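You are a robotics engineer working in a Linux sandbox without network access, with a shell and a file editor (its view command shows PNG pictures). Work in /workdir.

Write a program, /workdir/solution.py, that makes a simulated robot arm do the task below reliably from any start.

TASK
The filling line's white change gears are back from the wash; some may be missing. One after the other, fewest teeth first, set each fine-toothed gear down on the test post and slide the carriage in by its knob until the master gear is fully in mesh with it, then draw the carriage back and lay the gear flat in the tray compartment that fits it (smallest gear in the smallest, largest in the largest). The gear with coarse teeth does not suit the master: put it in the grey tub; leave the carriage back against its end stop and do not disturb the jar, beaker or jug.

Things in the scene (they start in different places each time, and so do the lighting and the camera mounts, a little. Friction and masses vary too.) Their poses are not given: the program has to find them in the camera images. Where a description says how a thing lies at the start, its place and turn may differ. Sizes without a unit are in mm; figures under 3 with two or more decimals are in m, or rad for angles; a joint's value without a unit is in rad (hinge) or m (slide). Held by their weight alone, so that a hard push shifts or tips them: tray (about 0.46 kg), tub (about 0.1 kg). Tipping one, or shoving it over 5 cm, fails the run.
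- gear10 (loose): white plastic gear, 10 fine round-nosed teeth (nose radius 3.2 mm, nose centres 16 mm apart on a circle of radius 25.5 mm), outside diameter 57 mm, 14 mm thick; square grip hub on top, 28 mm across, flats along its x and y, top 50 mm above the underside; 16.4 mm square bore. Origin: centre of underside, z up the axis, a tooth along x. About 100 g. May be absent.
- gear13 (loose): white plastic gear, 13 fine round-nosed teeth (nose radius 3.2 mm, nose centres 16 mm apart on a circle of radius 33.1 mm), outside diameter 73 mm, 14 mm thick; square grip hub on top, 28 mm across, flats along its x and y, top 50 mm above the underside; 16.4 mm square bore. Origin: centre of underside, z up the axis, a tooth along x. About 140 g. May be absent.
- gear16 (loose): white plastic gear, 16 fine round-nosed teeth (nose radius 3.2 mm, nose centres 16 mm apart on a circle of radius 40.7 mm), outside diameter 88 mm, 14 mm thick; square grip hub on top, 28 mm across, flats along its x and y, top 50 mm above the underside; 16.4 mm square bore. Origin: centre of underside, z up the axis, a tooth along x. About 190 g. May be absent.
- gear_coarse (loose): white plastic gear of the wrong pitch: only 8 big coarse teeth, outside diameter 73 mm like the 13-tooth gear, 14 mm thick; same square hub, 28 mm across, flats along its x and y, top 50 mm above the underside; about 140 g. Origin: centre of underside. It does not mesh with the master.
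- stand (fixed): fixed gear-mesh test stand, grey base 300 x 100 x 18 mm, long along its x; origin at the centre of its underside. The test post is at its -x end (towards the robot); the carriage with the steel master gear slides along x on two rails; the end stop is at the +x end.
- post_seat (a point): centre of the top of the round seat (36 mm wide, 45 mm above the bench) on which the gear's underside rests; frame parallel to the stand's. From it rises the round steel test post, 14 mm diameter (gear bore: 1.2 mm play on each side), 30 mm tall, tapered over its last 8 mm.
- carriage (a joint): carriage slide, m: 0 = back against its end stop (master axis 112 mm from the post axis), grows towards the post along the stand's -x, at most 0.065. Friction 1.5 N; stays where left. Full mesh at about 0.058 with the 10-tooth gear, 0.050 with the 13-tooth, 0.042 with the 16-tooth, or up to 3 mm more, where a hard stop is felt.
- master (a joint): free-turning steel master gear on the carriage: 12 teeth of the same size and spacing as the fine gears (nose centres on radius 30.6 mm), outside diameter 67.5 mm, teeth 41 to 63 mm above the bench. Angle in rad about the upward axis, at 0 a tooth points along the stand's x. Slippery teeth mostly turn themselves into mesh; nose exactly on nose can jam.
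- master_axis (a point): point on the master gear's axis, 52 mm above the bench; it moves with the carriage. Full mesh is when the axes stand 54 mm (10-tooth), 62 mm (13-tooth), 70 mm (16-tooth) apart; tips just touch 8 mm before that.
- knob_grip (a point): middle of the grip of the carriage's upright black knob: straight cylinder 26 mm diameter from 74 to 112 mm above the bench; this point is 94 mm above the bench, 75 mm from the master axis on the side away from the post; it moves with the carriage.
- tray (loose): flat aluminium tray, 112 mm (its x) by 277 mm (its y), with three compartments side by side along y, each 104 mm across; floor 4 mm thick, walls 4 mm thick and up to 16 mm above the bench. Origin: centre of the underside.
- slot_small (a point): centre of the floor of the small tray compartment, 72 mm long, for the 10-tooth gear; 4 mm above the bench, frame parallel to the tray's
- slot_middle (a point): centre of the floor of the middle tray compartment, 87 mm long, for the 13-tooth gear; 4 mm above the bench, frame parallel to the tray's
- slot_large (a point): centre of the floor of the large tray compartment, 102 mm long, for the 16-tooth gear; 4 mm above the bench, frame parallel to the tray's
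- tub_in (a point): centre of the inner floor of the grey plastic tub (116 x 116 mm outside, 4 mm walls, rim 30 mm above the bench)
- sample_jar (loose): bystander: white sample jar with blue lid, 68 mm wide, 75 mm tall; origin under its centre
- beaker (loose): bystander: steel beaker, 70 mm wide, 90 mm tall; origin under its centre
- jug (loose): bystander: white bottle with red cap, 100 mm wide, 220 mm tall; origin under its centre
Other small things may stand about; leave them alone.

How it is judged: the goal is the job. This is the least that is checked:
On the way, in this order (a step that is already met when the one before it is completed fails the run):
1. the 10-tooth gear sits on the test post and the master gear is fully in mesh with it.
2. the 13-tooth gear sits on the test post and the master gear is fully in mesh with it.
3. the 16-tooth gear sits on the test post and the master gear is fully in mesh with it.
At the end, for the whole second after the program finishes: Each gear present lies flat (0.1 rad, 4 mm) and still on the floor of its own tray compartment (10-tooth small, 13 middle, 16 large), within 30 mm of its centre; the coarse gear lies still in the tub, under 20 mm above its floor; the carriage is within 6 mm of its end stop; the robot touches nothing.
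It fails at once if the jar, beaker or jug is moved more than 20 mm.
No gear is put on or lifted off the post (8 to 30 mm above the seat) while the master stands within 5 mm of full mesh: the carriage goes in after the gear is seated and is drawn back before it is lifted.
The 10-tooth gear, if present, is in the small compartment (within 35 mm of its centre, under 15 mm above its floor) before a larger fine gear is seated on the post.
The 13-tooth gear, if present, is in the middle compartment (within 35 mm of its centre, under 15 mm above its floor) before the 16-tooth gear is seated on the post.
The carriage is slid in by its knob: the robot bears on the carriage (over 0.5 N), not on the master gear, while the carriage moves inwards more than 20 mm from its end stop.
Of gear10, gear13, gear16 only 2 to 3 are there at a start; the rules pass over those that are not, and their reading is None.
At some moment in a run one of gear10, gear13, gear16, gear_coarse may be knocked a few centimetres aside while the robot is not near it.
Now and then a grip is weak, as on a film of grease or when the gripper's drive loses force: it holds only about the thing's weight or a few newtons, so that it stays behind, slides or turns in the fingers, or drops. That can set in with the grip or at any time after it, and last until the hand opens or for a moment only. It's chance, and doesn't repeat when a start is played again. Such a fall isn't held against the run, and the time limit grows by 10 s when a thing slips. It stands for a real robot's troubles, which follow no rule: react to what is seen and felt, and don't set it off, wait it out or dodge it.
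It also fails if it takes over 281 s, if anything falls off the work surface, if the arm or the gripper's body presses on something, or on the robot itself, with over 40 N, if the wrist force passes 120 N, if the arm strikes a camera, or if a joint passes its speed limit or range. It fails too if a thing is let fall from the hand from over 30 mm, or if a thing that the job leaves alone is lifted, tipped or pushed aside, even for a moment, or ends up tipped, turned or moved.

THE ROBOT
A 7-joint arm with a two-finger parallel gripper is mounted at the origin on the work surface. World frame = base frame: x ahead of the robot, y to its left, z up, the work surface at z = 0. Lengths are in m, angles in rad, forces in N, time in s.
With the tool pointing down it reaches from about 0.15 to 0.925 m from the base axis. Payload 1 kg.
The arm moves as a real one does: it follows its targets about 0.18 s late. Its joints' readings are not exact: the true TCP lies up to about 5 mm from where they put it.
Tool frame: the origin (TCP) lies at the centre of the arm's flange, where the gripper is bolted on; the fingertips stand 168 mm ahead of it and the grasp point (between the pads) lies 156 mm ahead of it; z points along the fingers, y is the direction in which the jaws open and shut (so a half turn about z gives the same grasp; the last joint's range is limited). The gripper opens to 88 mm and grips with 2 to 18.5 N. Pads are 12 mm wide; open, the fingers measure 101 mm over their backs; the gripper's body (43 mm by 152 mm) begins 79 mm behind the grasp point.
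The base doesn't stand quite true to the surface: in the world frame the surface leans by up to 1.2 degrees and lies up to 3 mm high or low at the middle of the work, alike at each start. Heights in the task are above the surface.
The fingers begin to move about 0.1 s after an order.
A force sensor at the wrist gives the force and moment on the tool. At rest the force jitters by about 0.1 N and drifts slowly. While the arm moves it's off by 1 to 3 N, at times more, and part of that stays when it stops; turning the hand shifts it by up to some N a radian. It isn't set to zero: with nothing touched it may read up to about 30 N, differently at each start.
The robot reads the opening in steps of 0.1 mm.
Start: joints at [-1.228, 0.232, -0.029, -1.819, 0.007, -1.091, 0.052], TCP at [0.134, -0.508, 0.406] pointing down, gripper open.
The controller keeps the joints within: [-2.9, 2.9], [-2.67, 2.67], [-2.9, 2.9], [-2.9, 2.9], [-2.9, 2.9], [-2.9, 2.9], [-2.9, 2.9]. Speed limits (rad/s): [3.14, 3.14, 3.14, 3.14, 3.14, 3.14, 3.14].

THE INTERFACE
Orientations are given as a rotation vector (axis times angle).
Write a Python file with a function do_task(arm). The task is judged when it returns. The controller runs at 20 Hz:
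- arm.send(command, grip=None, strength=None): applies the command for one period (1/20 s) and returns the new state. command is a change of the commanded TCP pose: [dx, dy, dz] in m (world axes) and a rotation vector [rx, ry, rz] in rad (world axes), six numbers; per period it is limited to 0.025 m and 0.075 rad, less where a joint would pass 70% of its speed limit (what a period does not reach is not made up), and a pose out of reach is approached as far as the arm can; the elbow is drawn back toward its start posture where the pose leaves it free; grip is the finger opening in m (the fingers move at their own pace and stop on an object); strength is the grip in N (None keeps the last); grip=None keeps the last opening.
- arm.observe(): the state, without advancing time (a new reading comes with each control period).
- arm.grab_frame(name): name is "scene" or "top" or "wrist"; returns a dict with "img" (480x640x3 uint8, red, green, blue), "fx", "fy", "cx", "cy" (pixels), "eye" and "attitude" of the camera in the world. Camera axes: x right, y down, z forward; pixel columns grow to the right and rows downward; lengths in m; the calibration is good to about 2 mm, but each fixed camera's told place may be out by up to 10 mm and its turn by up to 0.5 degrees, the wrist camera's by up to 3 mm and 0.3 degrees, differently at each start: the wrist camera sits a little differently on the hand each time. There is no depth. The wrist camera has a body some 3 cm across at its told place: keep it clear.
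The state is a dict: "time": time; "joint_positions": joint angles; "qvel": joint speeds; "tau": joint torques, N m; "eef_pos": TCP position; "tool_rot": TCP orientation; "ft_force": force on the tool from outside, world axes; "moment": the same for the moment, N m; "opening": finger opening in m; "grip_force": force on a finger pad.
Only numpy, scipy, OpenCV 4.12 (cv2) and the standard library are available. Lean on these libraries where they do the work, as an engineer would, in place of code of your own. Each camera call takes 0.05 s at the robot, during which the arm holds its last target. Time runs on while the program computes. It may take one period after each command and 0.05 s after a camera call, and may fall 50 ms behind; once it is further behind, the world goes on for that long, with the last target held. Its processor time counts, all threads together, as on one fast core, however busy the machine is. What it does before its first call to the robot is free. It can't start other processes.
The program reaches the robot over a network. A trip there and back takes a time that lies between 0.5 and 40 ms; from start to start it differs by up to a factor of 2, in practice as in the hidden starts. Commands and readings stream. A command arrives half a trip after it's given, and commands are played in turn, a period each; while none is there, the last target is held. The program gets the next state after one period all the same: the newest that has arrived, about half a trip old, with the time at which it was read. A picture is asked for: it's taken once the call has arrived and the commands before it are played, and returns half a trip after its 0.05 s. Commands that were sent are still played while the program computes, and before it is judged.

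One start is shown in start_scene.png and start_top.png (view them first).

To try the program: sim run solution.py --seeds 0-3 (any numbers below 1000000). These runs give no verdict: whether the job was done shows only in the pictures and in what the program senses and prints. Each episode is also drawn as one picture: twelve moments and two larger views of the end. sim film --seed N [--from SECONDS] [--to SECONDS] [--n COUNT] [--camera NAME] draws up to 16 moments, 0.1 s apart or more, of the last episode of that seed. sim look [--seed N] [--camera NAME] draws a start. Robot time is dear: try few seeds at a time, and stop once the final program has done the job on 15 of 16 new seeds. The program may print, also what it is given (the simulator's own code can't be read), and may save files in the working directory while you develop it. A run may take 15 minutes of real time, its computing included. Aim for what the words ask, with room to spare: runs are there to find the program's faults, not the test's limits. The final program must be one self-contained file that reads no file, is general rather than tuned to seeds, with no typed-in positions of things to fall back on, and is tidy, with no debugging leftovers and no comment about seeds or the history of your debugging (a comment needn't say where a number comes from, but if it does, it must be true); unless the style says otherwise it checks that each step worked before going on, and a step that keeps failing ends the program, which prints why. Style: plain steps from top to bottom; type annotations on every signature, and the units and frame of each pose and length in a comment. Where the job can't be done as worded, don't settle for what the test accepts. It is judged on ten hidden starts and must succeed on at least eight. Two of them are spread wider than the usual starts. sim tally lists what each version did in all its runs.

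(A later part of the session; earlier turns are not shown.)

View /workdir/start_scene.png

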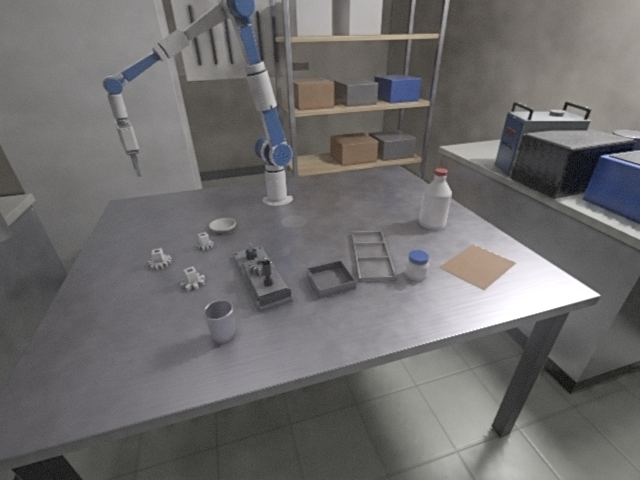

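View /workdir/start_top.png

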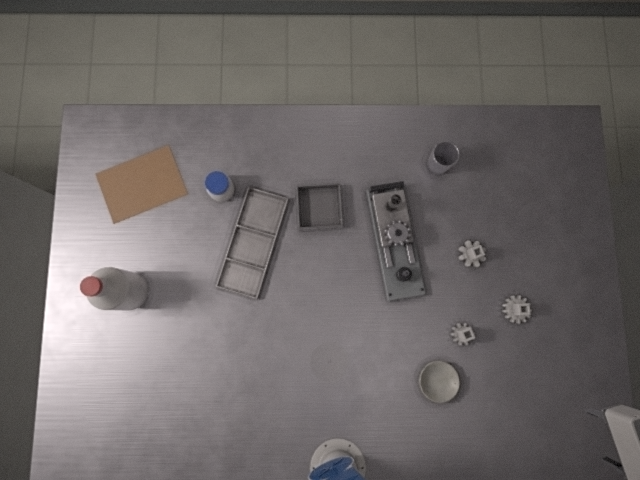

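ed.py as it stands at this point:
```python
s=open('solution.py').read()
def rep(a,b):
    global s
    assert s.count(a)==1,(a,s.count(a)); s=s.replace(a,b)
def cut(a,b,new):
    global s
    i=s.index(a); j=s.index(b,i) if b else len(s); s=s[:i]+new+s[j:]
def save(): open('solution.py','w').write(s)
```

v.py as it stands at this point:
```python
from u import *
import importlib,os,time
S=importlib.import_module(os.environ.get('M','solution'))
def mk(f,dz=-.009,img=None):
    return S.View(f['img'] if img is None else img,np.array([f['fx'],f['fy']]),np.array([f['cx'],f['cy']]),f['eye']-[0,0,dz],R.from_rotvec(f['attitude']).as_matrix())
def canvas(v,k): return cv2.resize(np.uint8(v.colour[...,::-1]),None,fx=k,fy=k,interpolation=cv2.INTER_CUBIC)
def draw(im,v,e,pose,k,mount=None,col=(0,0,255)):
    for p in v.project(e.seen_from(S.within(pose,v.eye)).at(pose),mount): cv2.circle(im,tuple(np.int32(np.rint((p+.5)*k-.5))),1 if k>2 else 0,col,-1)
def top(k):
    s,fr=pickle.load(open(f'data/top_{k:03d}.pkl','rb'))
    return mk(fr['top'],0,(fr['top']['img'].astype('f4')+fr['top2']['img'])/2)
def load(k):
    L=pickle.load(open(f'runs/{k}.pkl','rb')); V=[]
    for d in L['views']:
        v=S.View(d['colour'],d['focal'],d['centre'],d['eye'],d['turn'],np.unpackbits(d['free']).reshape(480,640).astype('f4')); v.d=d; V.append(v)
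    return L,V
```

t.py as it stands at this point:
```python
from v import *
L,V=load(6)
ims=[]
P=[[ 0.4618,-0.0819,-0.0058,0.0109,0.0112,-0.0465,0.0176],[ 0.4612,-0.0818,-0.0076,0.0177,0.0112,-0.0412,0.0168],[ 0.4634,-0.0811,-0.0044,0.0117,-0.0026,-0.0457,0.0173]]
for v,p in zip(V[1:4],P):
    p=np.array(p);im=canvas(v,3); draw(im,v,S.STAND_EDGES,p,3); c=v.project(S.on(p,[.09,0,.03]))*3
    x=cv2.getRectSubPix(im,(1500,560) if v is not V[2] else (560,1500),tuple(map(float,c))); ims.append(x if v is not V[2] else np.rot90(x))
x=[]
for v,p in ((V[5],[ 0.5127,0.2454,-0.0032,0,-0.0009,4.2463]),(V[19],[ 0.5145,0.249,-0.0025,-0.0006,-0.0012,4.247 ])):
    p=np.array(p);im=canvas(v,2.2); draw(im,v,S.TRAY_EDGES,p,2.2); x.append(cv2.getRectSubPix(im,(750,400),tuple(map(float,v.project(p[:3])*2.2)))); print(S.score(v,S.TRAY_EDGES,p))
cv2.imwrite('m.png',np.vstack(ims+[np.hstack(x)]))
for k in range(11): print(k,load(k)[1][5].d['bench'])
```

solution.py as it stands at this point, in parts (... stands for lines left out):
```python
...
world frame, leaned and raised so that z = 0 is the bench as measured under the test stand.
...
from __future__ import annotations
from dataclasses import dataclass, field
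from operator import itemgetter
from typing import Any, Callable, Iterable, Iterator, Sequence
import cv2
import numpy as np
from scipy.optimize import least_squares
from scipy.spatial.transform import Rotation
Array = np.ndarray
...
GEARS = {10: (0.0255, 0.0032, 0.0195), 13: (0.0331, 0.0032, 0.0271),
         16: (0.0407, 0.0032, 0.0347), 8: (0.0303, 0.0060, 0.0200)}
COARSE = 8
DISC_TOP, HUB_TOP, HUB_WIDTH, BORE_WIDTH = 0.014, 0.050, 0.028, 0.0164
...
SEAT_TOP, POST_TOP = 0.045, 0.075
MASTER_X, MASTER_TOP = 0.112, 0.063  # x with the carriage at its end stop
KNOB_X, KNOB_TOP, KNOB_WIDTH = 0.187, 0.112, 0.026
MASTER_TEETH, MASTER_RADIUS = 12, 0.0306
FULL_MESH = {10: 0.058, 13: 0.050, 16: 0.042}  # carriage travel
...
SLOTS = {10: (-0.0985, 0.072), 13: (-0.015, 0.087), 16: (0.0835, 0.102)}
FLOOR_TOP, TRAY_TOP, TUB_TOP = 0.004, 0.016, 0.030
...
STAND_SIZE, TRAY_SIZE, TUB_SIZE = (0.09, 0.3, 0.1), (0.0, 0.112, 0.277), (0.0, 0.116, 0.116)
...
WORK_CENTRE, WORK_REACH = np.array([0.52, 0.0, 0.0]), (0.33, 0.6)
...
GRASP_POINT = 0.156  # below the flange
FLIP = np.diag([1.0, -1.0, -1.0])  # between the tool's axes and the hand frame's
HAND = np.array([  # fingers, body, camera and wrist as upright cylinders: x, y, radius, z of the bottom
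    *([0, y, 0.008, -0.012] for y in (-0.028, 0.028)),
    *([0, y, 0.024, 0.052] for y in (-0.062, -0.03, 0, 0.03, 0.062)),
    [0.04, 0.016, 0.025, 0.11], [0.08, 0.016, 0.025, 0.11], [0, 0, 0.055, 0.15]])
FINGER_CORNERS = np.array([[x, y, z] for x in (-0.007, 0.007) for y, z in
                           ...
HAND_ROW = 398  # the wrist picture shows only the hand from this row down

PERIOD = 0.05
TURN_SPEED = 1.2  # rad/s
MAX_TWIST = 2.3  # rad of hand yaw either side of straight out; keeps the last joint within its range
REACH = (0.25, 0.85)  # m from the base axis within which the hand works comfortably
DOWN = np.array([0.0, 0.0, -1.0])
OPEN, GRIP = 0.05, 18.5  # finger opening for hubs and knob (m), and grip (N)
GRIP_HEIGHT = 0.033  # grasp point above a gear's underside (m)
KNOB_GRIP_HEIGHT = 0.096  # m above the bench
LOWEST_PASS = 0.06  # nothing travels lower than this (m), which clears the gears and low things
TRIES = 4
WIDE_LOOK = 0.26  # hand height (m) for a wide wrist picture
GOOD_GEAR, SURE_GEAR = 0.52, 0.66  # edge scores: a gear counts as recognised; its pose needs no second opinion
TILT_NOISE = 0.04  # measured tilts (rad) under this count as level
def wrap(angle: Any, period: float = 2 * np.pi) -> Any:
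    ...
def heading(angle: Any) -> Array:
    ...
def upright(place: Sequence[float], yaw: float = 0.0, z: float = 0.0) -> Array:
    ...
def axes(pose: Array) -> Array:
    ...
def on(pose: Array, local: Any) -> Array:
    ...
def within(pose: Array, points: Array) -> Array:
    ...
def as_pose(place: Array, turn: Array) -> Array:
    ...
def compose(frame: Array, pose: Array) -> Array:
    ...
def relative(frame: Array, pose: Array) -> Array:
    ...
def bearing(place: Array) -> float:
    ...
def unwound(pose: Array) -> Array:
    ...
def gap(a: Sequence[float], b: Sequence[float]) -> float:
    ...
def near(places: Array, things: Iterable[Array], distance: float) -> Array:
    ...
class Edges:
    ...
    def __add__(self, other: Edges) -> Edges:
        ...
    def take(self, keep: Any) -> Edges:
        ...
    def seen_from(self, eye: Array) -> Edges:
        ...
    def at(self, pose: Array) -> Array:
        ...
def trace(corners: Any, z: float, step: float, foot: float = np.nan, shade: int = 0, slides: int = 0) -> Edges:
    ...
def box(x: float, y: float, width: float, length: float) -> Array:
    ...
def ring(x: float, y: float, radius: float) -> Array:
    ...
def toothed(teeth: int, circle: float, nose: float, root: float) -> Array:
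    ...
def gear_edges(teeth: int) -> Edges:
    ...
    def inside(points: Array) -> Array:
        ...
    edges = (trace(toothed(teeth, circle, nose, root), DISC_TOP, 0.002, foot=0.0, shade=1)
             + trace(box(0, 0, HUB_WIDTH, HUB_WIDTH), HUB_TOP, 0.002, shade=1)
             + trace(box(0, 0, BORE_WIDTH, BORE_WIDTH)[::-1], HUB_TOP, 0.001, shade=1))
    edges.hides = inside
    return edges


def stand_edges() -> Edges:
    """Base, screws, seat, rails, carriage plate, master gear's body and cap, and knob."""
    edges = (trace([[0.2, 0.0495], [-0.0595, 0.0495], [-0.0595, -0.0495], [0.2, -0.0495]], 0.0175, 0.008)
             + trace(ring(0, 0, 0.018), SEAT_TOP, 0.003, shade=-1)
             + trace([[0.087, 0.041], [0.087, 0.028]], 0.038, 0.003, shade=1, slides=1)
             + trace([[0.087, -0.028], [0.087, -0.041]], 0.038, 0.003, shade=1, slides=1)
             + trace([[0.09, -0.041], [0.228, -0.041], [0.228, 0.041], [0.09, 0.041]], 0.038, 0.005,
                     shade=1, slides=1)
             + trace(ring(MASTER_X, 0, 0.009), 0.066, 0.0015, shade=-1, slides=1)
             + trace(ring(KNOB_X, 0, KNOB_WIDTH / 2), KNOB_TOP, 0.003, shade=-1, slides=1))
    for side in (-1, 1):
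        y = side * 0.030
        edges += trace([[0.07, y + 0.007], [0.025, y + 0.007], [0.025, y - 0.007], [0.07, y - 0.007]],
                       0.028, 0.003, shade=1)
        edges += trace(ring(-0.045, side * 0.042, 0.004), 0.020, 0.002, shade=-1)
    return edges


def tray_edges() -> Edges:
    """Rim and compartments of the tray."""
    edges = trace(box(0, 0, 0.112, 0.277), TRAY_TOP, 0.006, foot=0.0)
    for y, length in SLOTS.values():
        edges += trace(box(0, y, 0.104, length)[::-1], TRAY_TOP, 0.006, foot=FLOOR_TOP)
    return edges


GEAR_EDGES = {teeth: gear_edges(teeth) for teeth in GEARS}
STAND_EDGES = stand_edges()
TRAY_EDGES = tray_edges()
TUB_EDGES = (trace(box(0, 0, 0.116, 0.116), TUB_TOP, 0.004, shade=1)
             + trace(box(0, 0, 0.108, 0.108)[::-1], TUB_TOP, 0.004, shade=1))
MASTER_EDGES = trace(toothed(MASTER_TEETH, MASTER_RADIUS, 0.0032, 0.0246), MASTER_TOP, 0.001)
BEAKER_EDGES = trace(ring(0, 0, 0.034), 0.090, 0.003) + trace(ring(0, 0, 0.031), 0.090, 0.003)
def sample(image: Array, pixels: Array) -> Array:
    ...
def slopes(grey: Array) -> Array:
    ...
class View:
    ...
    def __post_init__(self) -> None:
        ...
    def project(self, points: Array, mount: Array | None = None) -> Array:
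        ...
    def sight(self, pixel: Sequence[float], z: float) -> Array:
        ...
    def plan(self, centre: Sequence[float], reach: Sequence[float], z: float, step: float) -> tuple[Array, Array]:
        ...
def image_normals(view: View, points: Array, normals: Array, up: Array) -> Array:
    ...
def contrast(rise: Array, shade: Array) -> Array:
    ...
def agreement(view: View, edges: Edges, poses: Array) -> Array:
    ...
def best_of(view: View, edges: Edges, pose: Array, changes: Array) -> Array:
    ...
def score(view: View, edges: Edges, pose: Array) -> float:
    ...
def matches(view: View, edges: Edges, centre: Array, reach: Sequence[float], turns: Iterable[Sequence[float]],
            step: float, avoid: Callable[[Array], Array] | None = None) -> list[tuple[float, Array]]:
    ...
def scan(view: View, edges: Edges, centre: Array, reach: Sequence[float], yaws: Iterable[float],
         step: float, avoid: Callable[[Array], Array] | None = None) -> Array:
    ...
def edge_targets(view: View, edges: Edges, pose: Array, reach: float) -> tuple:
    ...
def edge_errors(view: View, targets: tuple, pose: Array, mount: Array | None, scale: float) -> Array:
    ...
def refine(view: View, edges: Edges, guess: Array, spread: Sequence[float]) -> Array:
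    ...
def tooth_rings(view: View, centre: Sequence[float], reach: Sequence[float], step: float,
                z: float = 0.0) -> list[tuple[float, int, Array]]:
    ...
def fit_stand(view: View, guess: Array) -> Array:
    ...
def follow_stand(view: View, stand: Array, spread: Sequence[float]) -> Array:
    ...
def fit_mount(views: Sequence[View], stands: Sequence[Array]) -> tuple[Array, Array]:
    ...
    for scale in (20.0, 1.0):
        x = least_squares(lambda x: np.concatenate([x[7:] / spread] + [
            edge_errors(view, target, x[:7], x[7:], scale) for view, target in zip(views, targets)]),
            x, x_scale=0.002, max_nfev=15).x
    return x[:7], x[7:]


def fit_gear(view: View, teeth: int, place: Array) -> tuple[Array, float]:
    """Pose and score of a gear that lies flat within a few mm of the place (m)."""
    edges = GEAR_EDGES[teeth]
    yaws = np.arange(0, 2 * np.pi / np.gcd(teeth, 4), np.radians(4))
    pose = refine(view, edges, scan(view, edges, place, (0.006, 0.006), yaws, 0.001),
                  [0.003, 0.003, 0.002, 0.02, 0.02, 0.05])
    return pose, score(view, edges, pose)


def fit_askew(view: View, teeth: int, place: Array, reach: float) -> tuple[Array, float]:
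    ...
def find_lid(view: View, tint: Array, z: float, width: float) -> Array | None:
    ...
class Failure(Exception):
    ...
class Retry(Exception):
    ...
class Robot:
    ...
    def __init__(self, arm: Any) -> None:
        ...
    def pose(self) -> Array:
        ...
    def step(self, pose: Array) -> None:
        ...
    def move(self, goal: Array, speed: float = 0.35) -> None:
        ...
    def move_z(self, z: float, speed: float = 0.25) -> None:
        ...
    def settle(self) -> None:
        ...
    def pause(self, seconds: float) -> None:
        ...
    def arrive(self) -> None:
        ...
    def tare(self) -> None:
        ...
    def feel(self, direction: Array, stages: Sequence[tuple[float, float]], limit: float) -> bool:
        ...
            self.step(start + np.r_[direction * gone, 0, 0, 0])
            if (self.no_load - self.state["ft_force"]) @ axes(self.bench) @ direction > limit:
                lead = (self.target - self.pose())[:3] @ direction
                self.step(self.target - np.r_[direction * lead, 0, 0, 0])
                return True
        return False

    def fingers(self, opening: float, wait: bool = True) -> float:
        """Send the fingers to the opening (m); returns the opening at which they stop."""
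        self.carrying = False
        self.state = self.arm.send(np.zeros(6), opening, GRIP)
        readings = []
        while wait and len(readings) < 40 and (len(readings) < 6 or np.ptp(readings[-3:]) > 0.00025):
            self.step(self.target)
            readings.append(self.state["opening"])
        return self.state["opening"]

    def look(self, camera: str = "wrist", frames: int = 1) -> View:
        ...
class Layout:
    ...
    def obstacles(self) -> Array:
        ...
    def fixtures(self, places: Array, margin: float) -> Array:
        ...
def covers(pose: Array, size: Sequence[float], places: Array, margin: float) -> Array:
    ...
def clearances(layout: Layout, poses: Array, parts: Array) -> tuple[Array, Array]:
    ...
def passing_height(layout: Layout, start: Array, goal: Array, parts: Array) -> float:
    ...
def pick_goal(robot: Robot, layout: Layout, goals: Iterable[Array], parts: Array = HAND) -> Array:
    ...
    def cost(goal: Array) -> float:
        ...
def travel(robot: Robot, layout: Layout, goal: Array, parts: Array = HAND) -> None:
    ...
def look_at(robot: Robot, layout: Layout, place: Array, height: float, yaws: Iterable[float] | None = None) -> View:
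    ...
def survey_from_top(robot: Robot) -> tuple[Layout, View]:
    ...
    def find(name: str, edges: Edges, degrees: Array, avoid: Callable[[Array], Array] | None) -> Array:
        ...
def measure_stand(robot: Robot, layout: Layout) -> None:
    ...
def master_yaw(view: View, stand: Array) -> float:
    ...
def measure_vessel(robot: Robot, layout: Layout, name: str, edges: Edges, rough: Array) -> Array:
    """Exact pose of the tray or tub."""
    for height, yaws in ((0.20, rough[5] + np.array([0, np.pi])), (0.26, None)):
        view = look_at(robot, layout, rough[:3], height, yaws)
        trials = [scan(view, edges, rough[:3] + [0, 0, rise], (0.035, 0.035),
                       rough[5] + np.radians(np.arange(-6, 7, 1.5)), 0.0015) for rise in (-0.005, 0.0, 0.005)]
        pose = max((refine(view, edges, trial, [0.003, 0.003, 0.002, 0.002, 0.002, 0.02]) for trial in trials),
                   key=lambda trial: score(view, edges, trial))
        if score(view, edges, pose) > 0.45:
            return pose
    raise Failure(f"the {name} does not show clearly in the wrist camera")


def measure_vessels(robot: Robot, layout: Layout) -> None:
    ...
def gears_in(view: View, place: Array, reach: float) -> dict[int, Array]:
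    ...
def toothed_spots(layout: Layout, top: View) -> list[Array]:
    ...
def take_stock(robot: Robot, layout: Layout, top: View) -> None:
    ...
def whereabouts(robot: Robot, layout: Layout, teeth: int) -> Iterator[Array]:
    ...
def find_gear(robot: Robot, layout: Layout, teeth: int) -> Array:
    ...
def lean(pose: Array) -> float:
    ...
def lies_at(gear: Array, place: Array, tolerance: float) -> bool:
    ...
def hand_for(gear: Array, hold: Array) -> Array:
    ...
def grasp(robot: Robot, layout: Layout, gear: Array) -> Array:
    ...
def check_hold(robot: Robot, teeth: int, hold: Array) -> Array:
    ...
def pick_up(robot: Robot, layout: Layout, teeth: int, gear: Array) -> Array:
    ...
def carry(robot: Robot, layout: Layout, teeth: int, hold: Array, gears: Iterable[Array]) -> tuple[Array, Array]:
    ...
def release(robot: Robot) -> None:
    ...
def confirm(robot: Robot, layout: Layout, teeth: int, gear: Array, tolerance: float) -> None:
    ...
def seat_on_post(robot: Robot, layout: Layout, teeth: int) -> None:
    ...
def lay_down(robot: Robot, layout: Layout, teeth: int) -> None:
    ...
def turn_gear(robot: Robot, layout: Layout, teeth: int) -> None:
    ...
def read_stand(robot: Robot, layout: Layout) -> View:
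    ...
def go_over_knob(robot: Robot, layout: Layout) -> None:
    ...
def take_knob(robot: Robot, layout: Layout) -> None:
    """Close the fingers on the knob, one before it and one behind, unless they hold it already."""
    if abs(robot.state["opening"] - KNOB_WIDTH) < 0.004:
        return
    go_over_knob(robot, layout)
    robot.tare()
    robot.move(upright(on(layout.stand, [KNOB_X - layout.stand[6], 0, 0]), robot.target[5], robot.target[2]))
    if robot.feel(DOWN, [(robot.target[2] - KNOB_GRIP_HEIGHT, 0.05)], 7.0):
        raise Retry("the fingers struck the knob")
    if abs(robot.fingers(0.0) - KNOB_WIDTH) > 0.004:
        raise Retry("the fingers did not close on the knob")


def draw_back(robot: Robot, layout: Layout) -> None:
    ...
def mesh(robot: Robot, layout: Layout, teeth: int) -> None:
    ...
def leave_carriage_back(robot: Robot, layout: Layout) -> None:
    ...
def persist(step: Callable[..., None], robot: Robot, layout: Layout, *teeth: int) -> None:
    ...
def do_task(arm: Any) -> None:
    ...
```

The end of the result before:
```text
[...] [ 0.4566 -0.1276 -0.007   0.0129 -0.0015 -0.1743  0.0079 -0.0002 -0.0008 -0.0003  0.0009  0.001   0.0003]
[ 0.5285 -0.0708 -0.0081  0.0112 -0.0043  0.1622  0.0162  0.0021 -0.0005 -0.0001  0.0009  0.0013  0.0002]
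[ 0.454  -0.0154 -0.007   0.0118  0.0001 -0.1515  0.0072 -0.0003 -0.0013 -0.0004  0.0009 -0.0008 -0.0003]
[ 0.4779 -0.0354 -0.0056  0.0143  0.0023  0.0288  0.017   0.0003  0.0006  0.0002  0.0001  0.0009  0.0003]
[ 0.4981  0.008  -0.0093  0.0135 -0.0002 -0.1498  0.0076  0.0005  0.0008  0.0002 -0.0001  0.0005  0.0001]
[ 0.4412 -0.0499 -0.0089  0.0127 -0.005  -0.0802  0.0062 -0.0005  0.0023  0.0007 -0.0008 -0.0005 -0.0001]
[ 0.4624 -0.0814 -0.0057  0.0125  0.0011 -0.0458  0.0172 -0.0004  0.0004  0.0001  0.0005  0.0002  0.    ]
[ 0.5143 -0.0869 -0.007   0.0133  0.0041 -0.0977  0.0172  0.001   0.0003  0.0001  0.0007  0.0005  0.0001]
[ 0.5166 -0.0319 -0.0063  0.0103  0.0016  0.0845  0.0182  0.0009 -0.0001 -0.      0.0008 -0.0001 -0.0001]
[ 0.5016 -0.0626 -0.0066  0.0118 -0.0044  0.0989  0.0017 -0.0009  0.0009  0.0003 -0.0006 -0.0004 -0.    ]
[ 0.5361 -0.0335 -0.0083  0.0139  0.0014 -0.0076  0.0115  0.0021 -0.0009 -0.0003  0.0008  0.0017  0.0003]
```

```bash
cd /workdir; python3 - <<'E'
from ed import *
cut('def stand_edges(','GEAR_EDGES =','''def stand_edges() -> Edges:
    """Base, screws, seat, rails, carriage plate, the master gear's cap, and the knob."""
    plate = [[0.0875, -0.028], [0.0875, -0.0417], [0.2266, -0.0417], [0.2266, 0.0417], [0.0875, 0.0417], [0.0875, 0.028]]
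    edges = (trace([[0.2, 0.0498], [-0.0595, 0.0498], [-0.0595, -0.0498], [0.2, -0.0498]], 0.0172, 0.008)
             + trace(ring(0, 0, 0.0183), SEAT_TOP, 0.003, shade=-1)
             + trace(plate, 0.0368, 0.004, shade=1, slides=1)
             + trace(ring(MASTER_X, 0, 0.0091), 0.0664, 0.0015, shade=-1, slides=1)
             + trace(ring(KNOB_X, 0, 0.0125), 0.1126, 0.003, shade=-1, slides=1))
    for side in (-1, 1):
        y = side * 0.030
        edges += trace([[0.07, y + 0.0072], [0.025, y + 0.0072], [0.025, y - 0.0072], [0.07, y - 0.0072]],
                       0.0258, 0.003, shade=1)
        edges += trace(ring(-0.045, side * 0.042, 0.0044), 0.0206, 0.002, shade=-1)
    return edges


def tray_edges() -> Edges:
    """Rim and compartments of the tray."""
    edges = trace(box(0, 0, *TRAY_SIZE[1:]), TRAY_TOP, 0.005, shade=1)
    for y, length in SLOTS.values():
        edges += trace(box(0, y, 0.104, length)[::-1], TRAY_TOP, 0.005, shade=1)
    return edges


''')
cut('        trials = [scan(view, edges, rough[:3]','        if score(view, edges, pose) > 0.45','''        pose = fit_vessel(view, edges, rough)
''')
rep('def fit_gear(','''def fit_vessel(view: View, edges: Edges, rough: Array) -> Array:
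    """Pose of the tray or tub near the rough one; shifts are tried because one side of a wall resembles the other."""
    pose = scan(view, edges, rough[:3], (0.035, 0.035), rough[5] + np.radians(np.arange(-6, 7)), 0.0015)
    steps = np.arange(-0.005, 0.0051, 0.001)
    shifts = np.array([upright((x, y)) for x in steps for y in steps])
    trials = [refine(view, edges, best_of(view, edges, upright(pose, pose[5], z), shifts),
                     [0.003, 0.003, 0.002, 0.002, 0.002, 0.02]) for z in (-0.008, -0.004, 0.0, 0.004)]
    return max(trials, key=lambda trial: score(view, edges, trial))


def fit_gear(''')
rep('def fingers(self, opening: float, wait: bool = True)','def fingers(self, opening: float, strength: float = GRIP, wait: bool = True)')
rep('opening, GRIP)','opening, strength)')
rep('"""Send the fingers to the opening (m); returns','"""Send the fingers to the opening (m) with the strength (N); returns')
rep('if abs(robot.fingers(0.0) - KNOB_WIDTH)','if abs(robot.fingers(0.0, KNOB_GRIP) - KNOB_WIDTH)')
rep('OPEN, GRIP = 0.05, 18.5  # finger opening for hubs and knob (m), and grip (N)','OPEN = 0.05  # finger opening (m) for hubs and knob\nGRIP, KNOB_GRIP = 18.5, 12.0  # N')
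save()
E
cat > t.py <<'E'
from v import *
ims=[]
for k in range(11):
    L,V=load(k); lay=L['layout']
    for i,e,p in ((5,S.TRAY_EDGES,lay['tray']),(6,S.TUB_EDGES,lay['tub'])):
        t=time.process_time(); q=S.fit_vessel(V[i],e,p*[1,1,0,0,0,1]+[.008,-.005,0,0,0,.02]); print(k,q-p,round(q[2],4),round(S.score(V[i],e,q),2),round(time.process_time()-t,2))
        im=canvas(V[i],2); draw(im,V[i],e,q,2); ims.append(cv2.getRectSubPix(im,(660 if i==5 else 310,310),tuple(map(float,V[i].project(q[:3])*2))))
cv2.imwrite('m.png',grid([np.hstack(ims[i:i+2]) for i in range(0,22,2)],2))
class Rb:
    def __init__(s,v): s.v=v
    def look(s,*a): return s.v
    def pose(s): return np.zeros(6)
for k in range(24):
    v=top(k); l,_=S.survey_from_top(Rb(v)); print(k,[(p[[0,1,5]].round(2).tolist(),round(S.score(v,e,p),2)) for p,e in ((l.stand,S.STAND_EDGES),(l.tray,S.TRAY_EDGES),(l.tub,S.TUB_EDGES))],[b[:2].round(2).tolist() for b in l.bystanders])
E
python3 t.py
```

View /workdir/m.png

```text
0 [-0.001   0.0001 -0.0037 -0.0001  0.0018  0.0003] -0.0066 0.82 0.17
0 [ 0.0022  0.0007 -0.0098 -0.     -0.0004  0.001 ] -0.0071 0.72 0.11
1 [-0.0001 -0.0001 -0.0001 -0.0005  0.     -0.    ] 0.0003 0.87 0.16
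1 [-0.0001 -0.     -0.0008 -0.0001  0.0004  0.0012] -0.0002 0.7 0.11
2 [-0.0002 -0.0001 -0.0016 -0.0004  0.0001  0.0002] -0.0039 0.81 0.2
2 [-0.     -0.0001 -0.0015 -0.0001 -0.      0.0017] -0.0046 0.8 0.11
3 [-0.0037  0.0018 -0.0005 -0.0006 -0.     -0.0003] -0.0062 0.86 0.16
3 [-0.     -0.     -0.0003 -0.      0.     -0.0009] -0.0047 0.71 0.11
4 [-0.0006 -0.     -0.0018 -0.0002  0.0009  0.0014] -0.0043 0.86 0.16
4 [ 0.     -0.      0.0001  0.     -0.     -0.0004] -0.0044 0.7 0.11
5 [ 0.0033 -0.0022 -0.0002 -0.0004 -0.      0.0008] -0.0038 0.87 0.16
5 [ 0.      0.0001 -0.0005  0.     -0.0001 -0.0016] -0.0052 0.75 0.1
6 [-0.      0.     -0.0005 -0.0001  0.     -0.    ] -0.0031 0.86 0.16
6 [ 0.0002 -0.      0.0004 -0.      0.0002  0.0008] -0.0008 0.65 0.11
7 [-0.0037  0.0011 -0.0008 -0.0006  0.0002 -0.0007] -0.0058 0.87 0.16
7 [ 0.     -0.     -0.0003 -0.     -0.     -0.0001] -0.0057 0.72 0.11
8 [-0.004   0.0012 -0.0002 -0.0005 -0.      0.0006] -0.0039 0.82 0.16
8 [ 0.     -0.     -0.0003 -0.     -0.     -0.    ] -0.0048 0.72 0.11
9 [-0.0003 -0.0002 -0.0014 -0.0001  0.001  -0.0021] -0.0035 0.8 0.16
9 [ 0.     -0.     -0.0002 -0.      0.     -0.0003] -0.0016 0.74 0.11
10 [-0.0002 -0.0001 -0.0005 -0.0004  0.0002  0.0009] -0.0039 0.86 0.16
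10 [-0.      0.     -0.0003  0.      0.     -0.0007] -0.0046 0.72 0.11
0 [([0.46, -0.12, -0.19], 0.61), ([0.49, 0.44, 4.35], 0.44), ([0.65, 0.29, 1.38], 0.6)] [[0.5, 0.59], [0.71, 0.48], [0.75, -0.25]]
1 [([0.5, -0.06, 0.16], 0.61), ([0.48, 0.44, 4.28], 0.56), ([0.64, 0.12, 0.02], 0.58)] [[0.49, 0.6], [0.73, 0.37], [0.75, -0.22]]
2 [([0.46, -0.01, -0.16], 0.63), ([0.43, 0.35, 4.15], 0.44), ([0.6, 0.2, 1.43], 0.6)] [[0.54, 0.54], [0.69, 0.37], [0.79, -0.22]]
3 [([0.48, -0.04, 0.03], 0.57), ([0.58, 0.33, 4.19], 0.48), ([0.68, 0.13, 0.02], 0.58)] [[0.46, 0.55], [0.73, 0.38], [0.76, -0.25]]
4 [([0.48, 0.01, -0.16], 0.62), ([0.44, 0.34, 4.19], 0.45), ([0.66, 0.19, 0.0], 0.53)] [[0.52, 0.52], [0.71, 0.32], [0.74, -0.25]]
5 [([0.44, -0.05, -0.09], 0.65), ([0.47, 0.3, 4.15], 0.52), ([0.65, 0.18, 1.45], 0.61)] [[0.55, 0.53], [0.67, 0.35], [0.75, -0.26]]
6 [([0.46, -0.08, -0.05], 0.51), ([0.52, 0.25, 4.26], 0.58), ([0.68, 0.08, 0.14], 0.51)] [[0.46, 0.56], [0.74, 0.3], [0.77, -0.21]]
7 [([0.52, -0.09, -0.09], 0.55), ([0.43, 0.31, 4.4], 0.48), ([0.65, 0.2, 1.48], 0.56)] [[0.49, 0.54], [0.72, 0.32], [0.76, -0.28]]
8 [([0.52, -0.04, 0.1], 0.55), ([0.46, 0.24, 4.36], 0.47), ([0.67, 0.12, 1.48], 0.55)] [[0.55, 0.55], [0.71, 0.3], [0.75, -0.29]]
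9 [([0.51, -0.06, 0.09], 0.68), ([0.51, 0.36, 4.42], 0.5), ([0.66, 0.2, 1.38], 0.56)] [[0.49, 0.51], [0.71, 0.35], [0.7, -0.25]]
10 [([0.53, -0.03, -0.02], 0.58), ([0.44, 0.34, 4.15], 0.47), ([0.61, 0.19, -0.02], 0.51)] [[0.48, 0.6], [0.74, 0.29], [0.75, -0.25]]
11 [([0.51, -0.11, -0.16], 0.52), ([0.54, 0.32, 4.19], 0.5), ([0.54, 0.12, 0.0], 0.55)] [[0.41, 0.55], [0.69, 0.38], [0.7, -0.28]]
12 [([0.49, -0.01, -0.12], 0.57), ([0.49, 0.29, 4.17], 0.48), ([0.69, 0.13, 0.02], 0.57)] [[0.51, 0.56], [0.75, 0.38], [0.78, -0.29]]
13 [([0.45, 0.06, -0.09], 0.54), ([0.46, 0.29, 4.15], 0.51), ([0.68, 0.17, 0.1], 0.49)] [[0.47, 0.53], [0.71, 0.33], [0.75, -0.24]]
14 [([0.46, -0.05, 0.14], 0.64), ([0.43, 0.32, 4.35], 0.44), ([0.61, 0.17, 1.41], 0.58)] [[0.46, 0.54], [0.75, 0.35], [0.68, -0.27]]
15 [([0.47, 0.03, -0.03], 0.59), ([0.47, 0.41, 4.28], 0.52), ([0.64, 0.27, 0.02], 0.56)] [[0.51, 0.56], [0.76, 0.32], [0.73, -0.21]]
Traceback (most recent call last):
  File "/workdir/t.py", line 14, in <module>
    v=top(k); l,_=S.survey_from_top(Rb(v)); print(k,[(p[[0,1,5]].round(2).tolist(),round(S.score(v,e,p),2)) for p,e in ((l.stand,S.STAND_EDGES),(l.tray,S.TRAY_EDGES),(l.tub,S.TUB_EDGES))],[b[:2].round(2).tolist() for b in l.bystanders])
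                  ~~~~~~~~~~~~~~~~~^^^^^^^
  File "/workdir/solution.py", line 743, in survey_from_top
    tray = find("tray", TRAY_EDGES, np.arange(0, 360, 4), lambda p: covers(stand, STAND_SIZE, p, 0.04))
  File "/workdir/solution.py", line 739, in find
    raise Failure(f"the {name} is not to be seen from the top")
solution.Failure: the tray is not to be seen from the top
```

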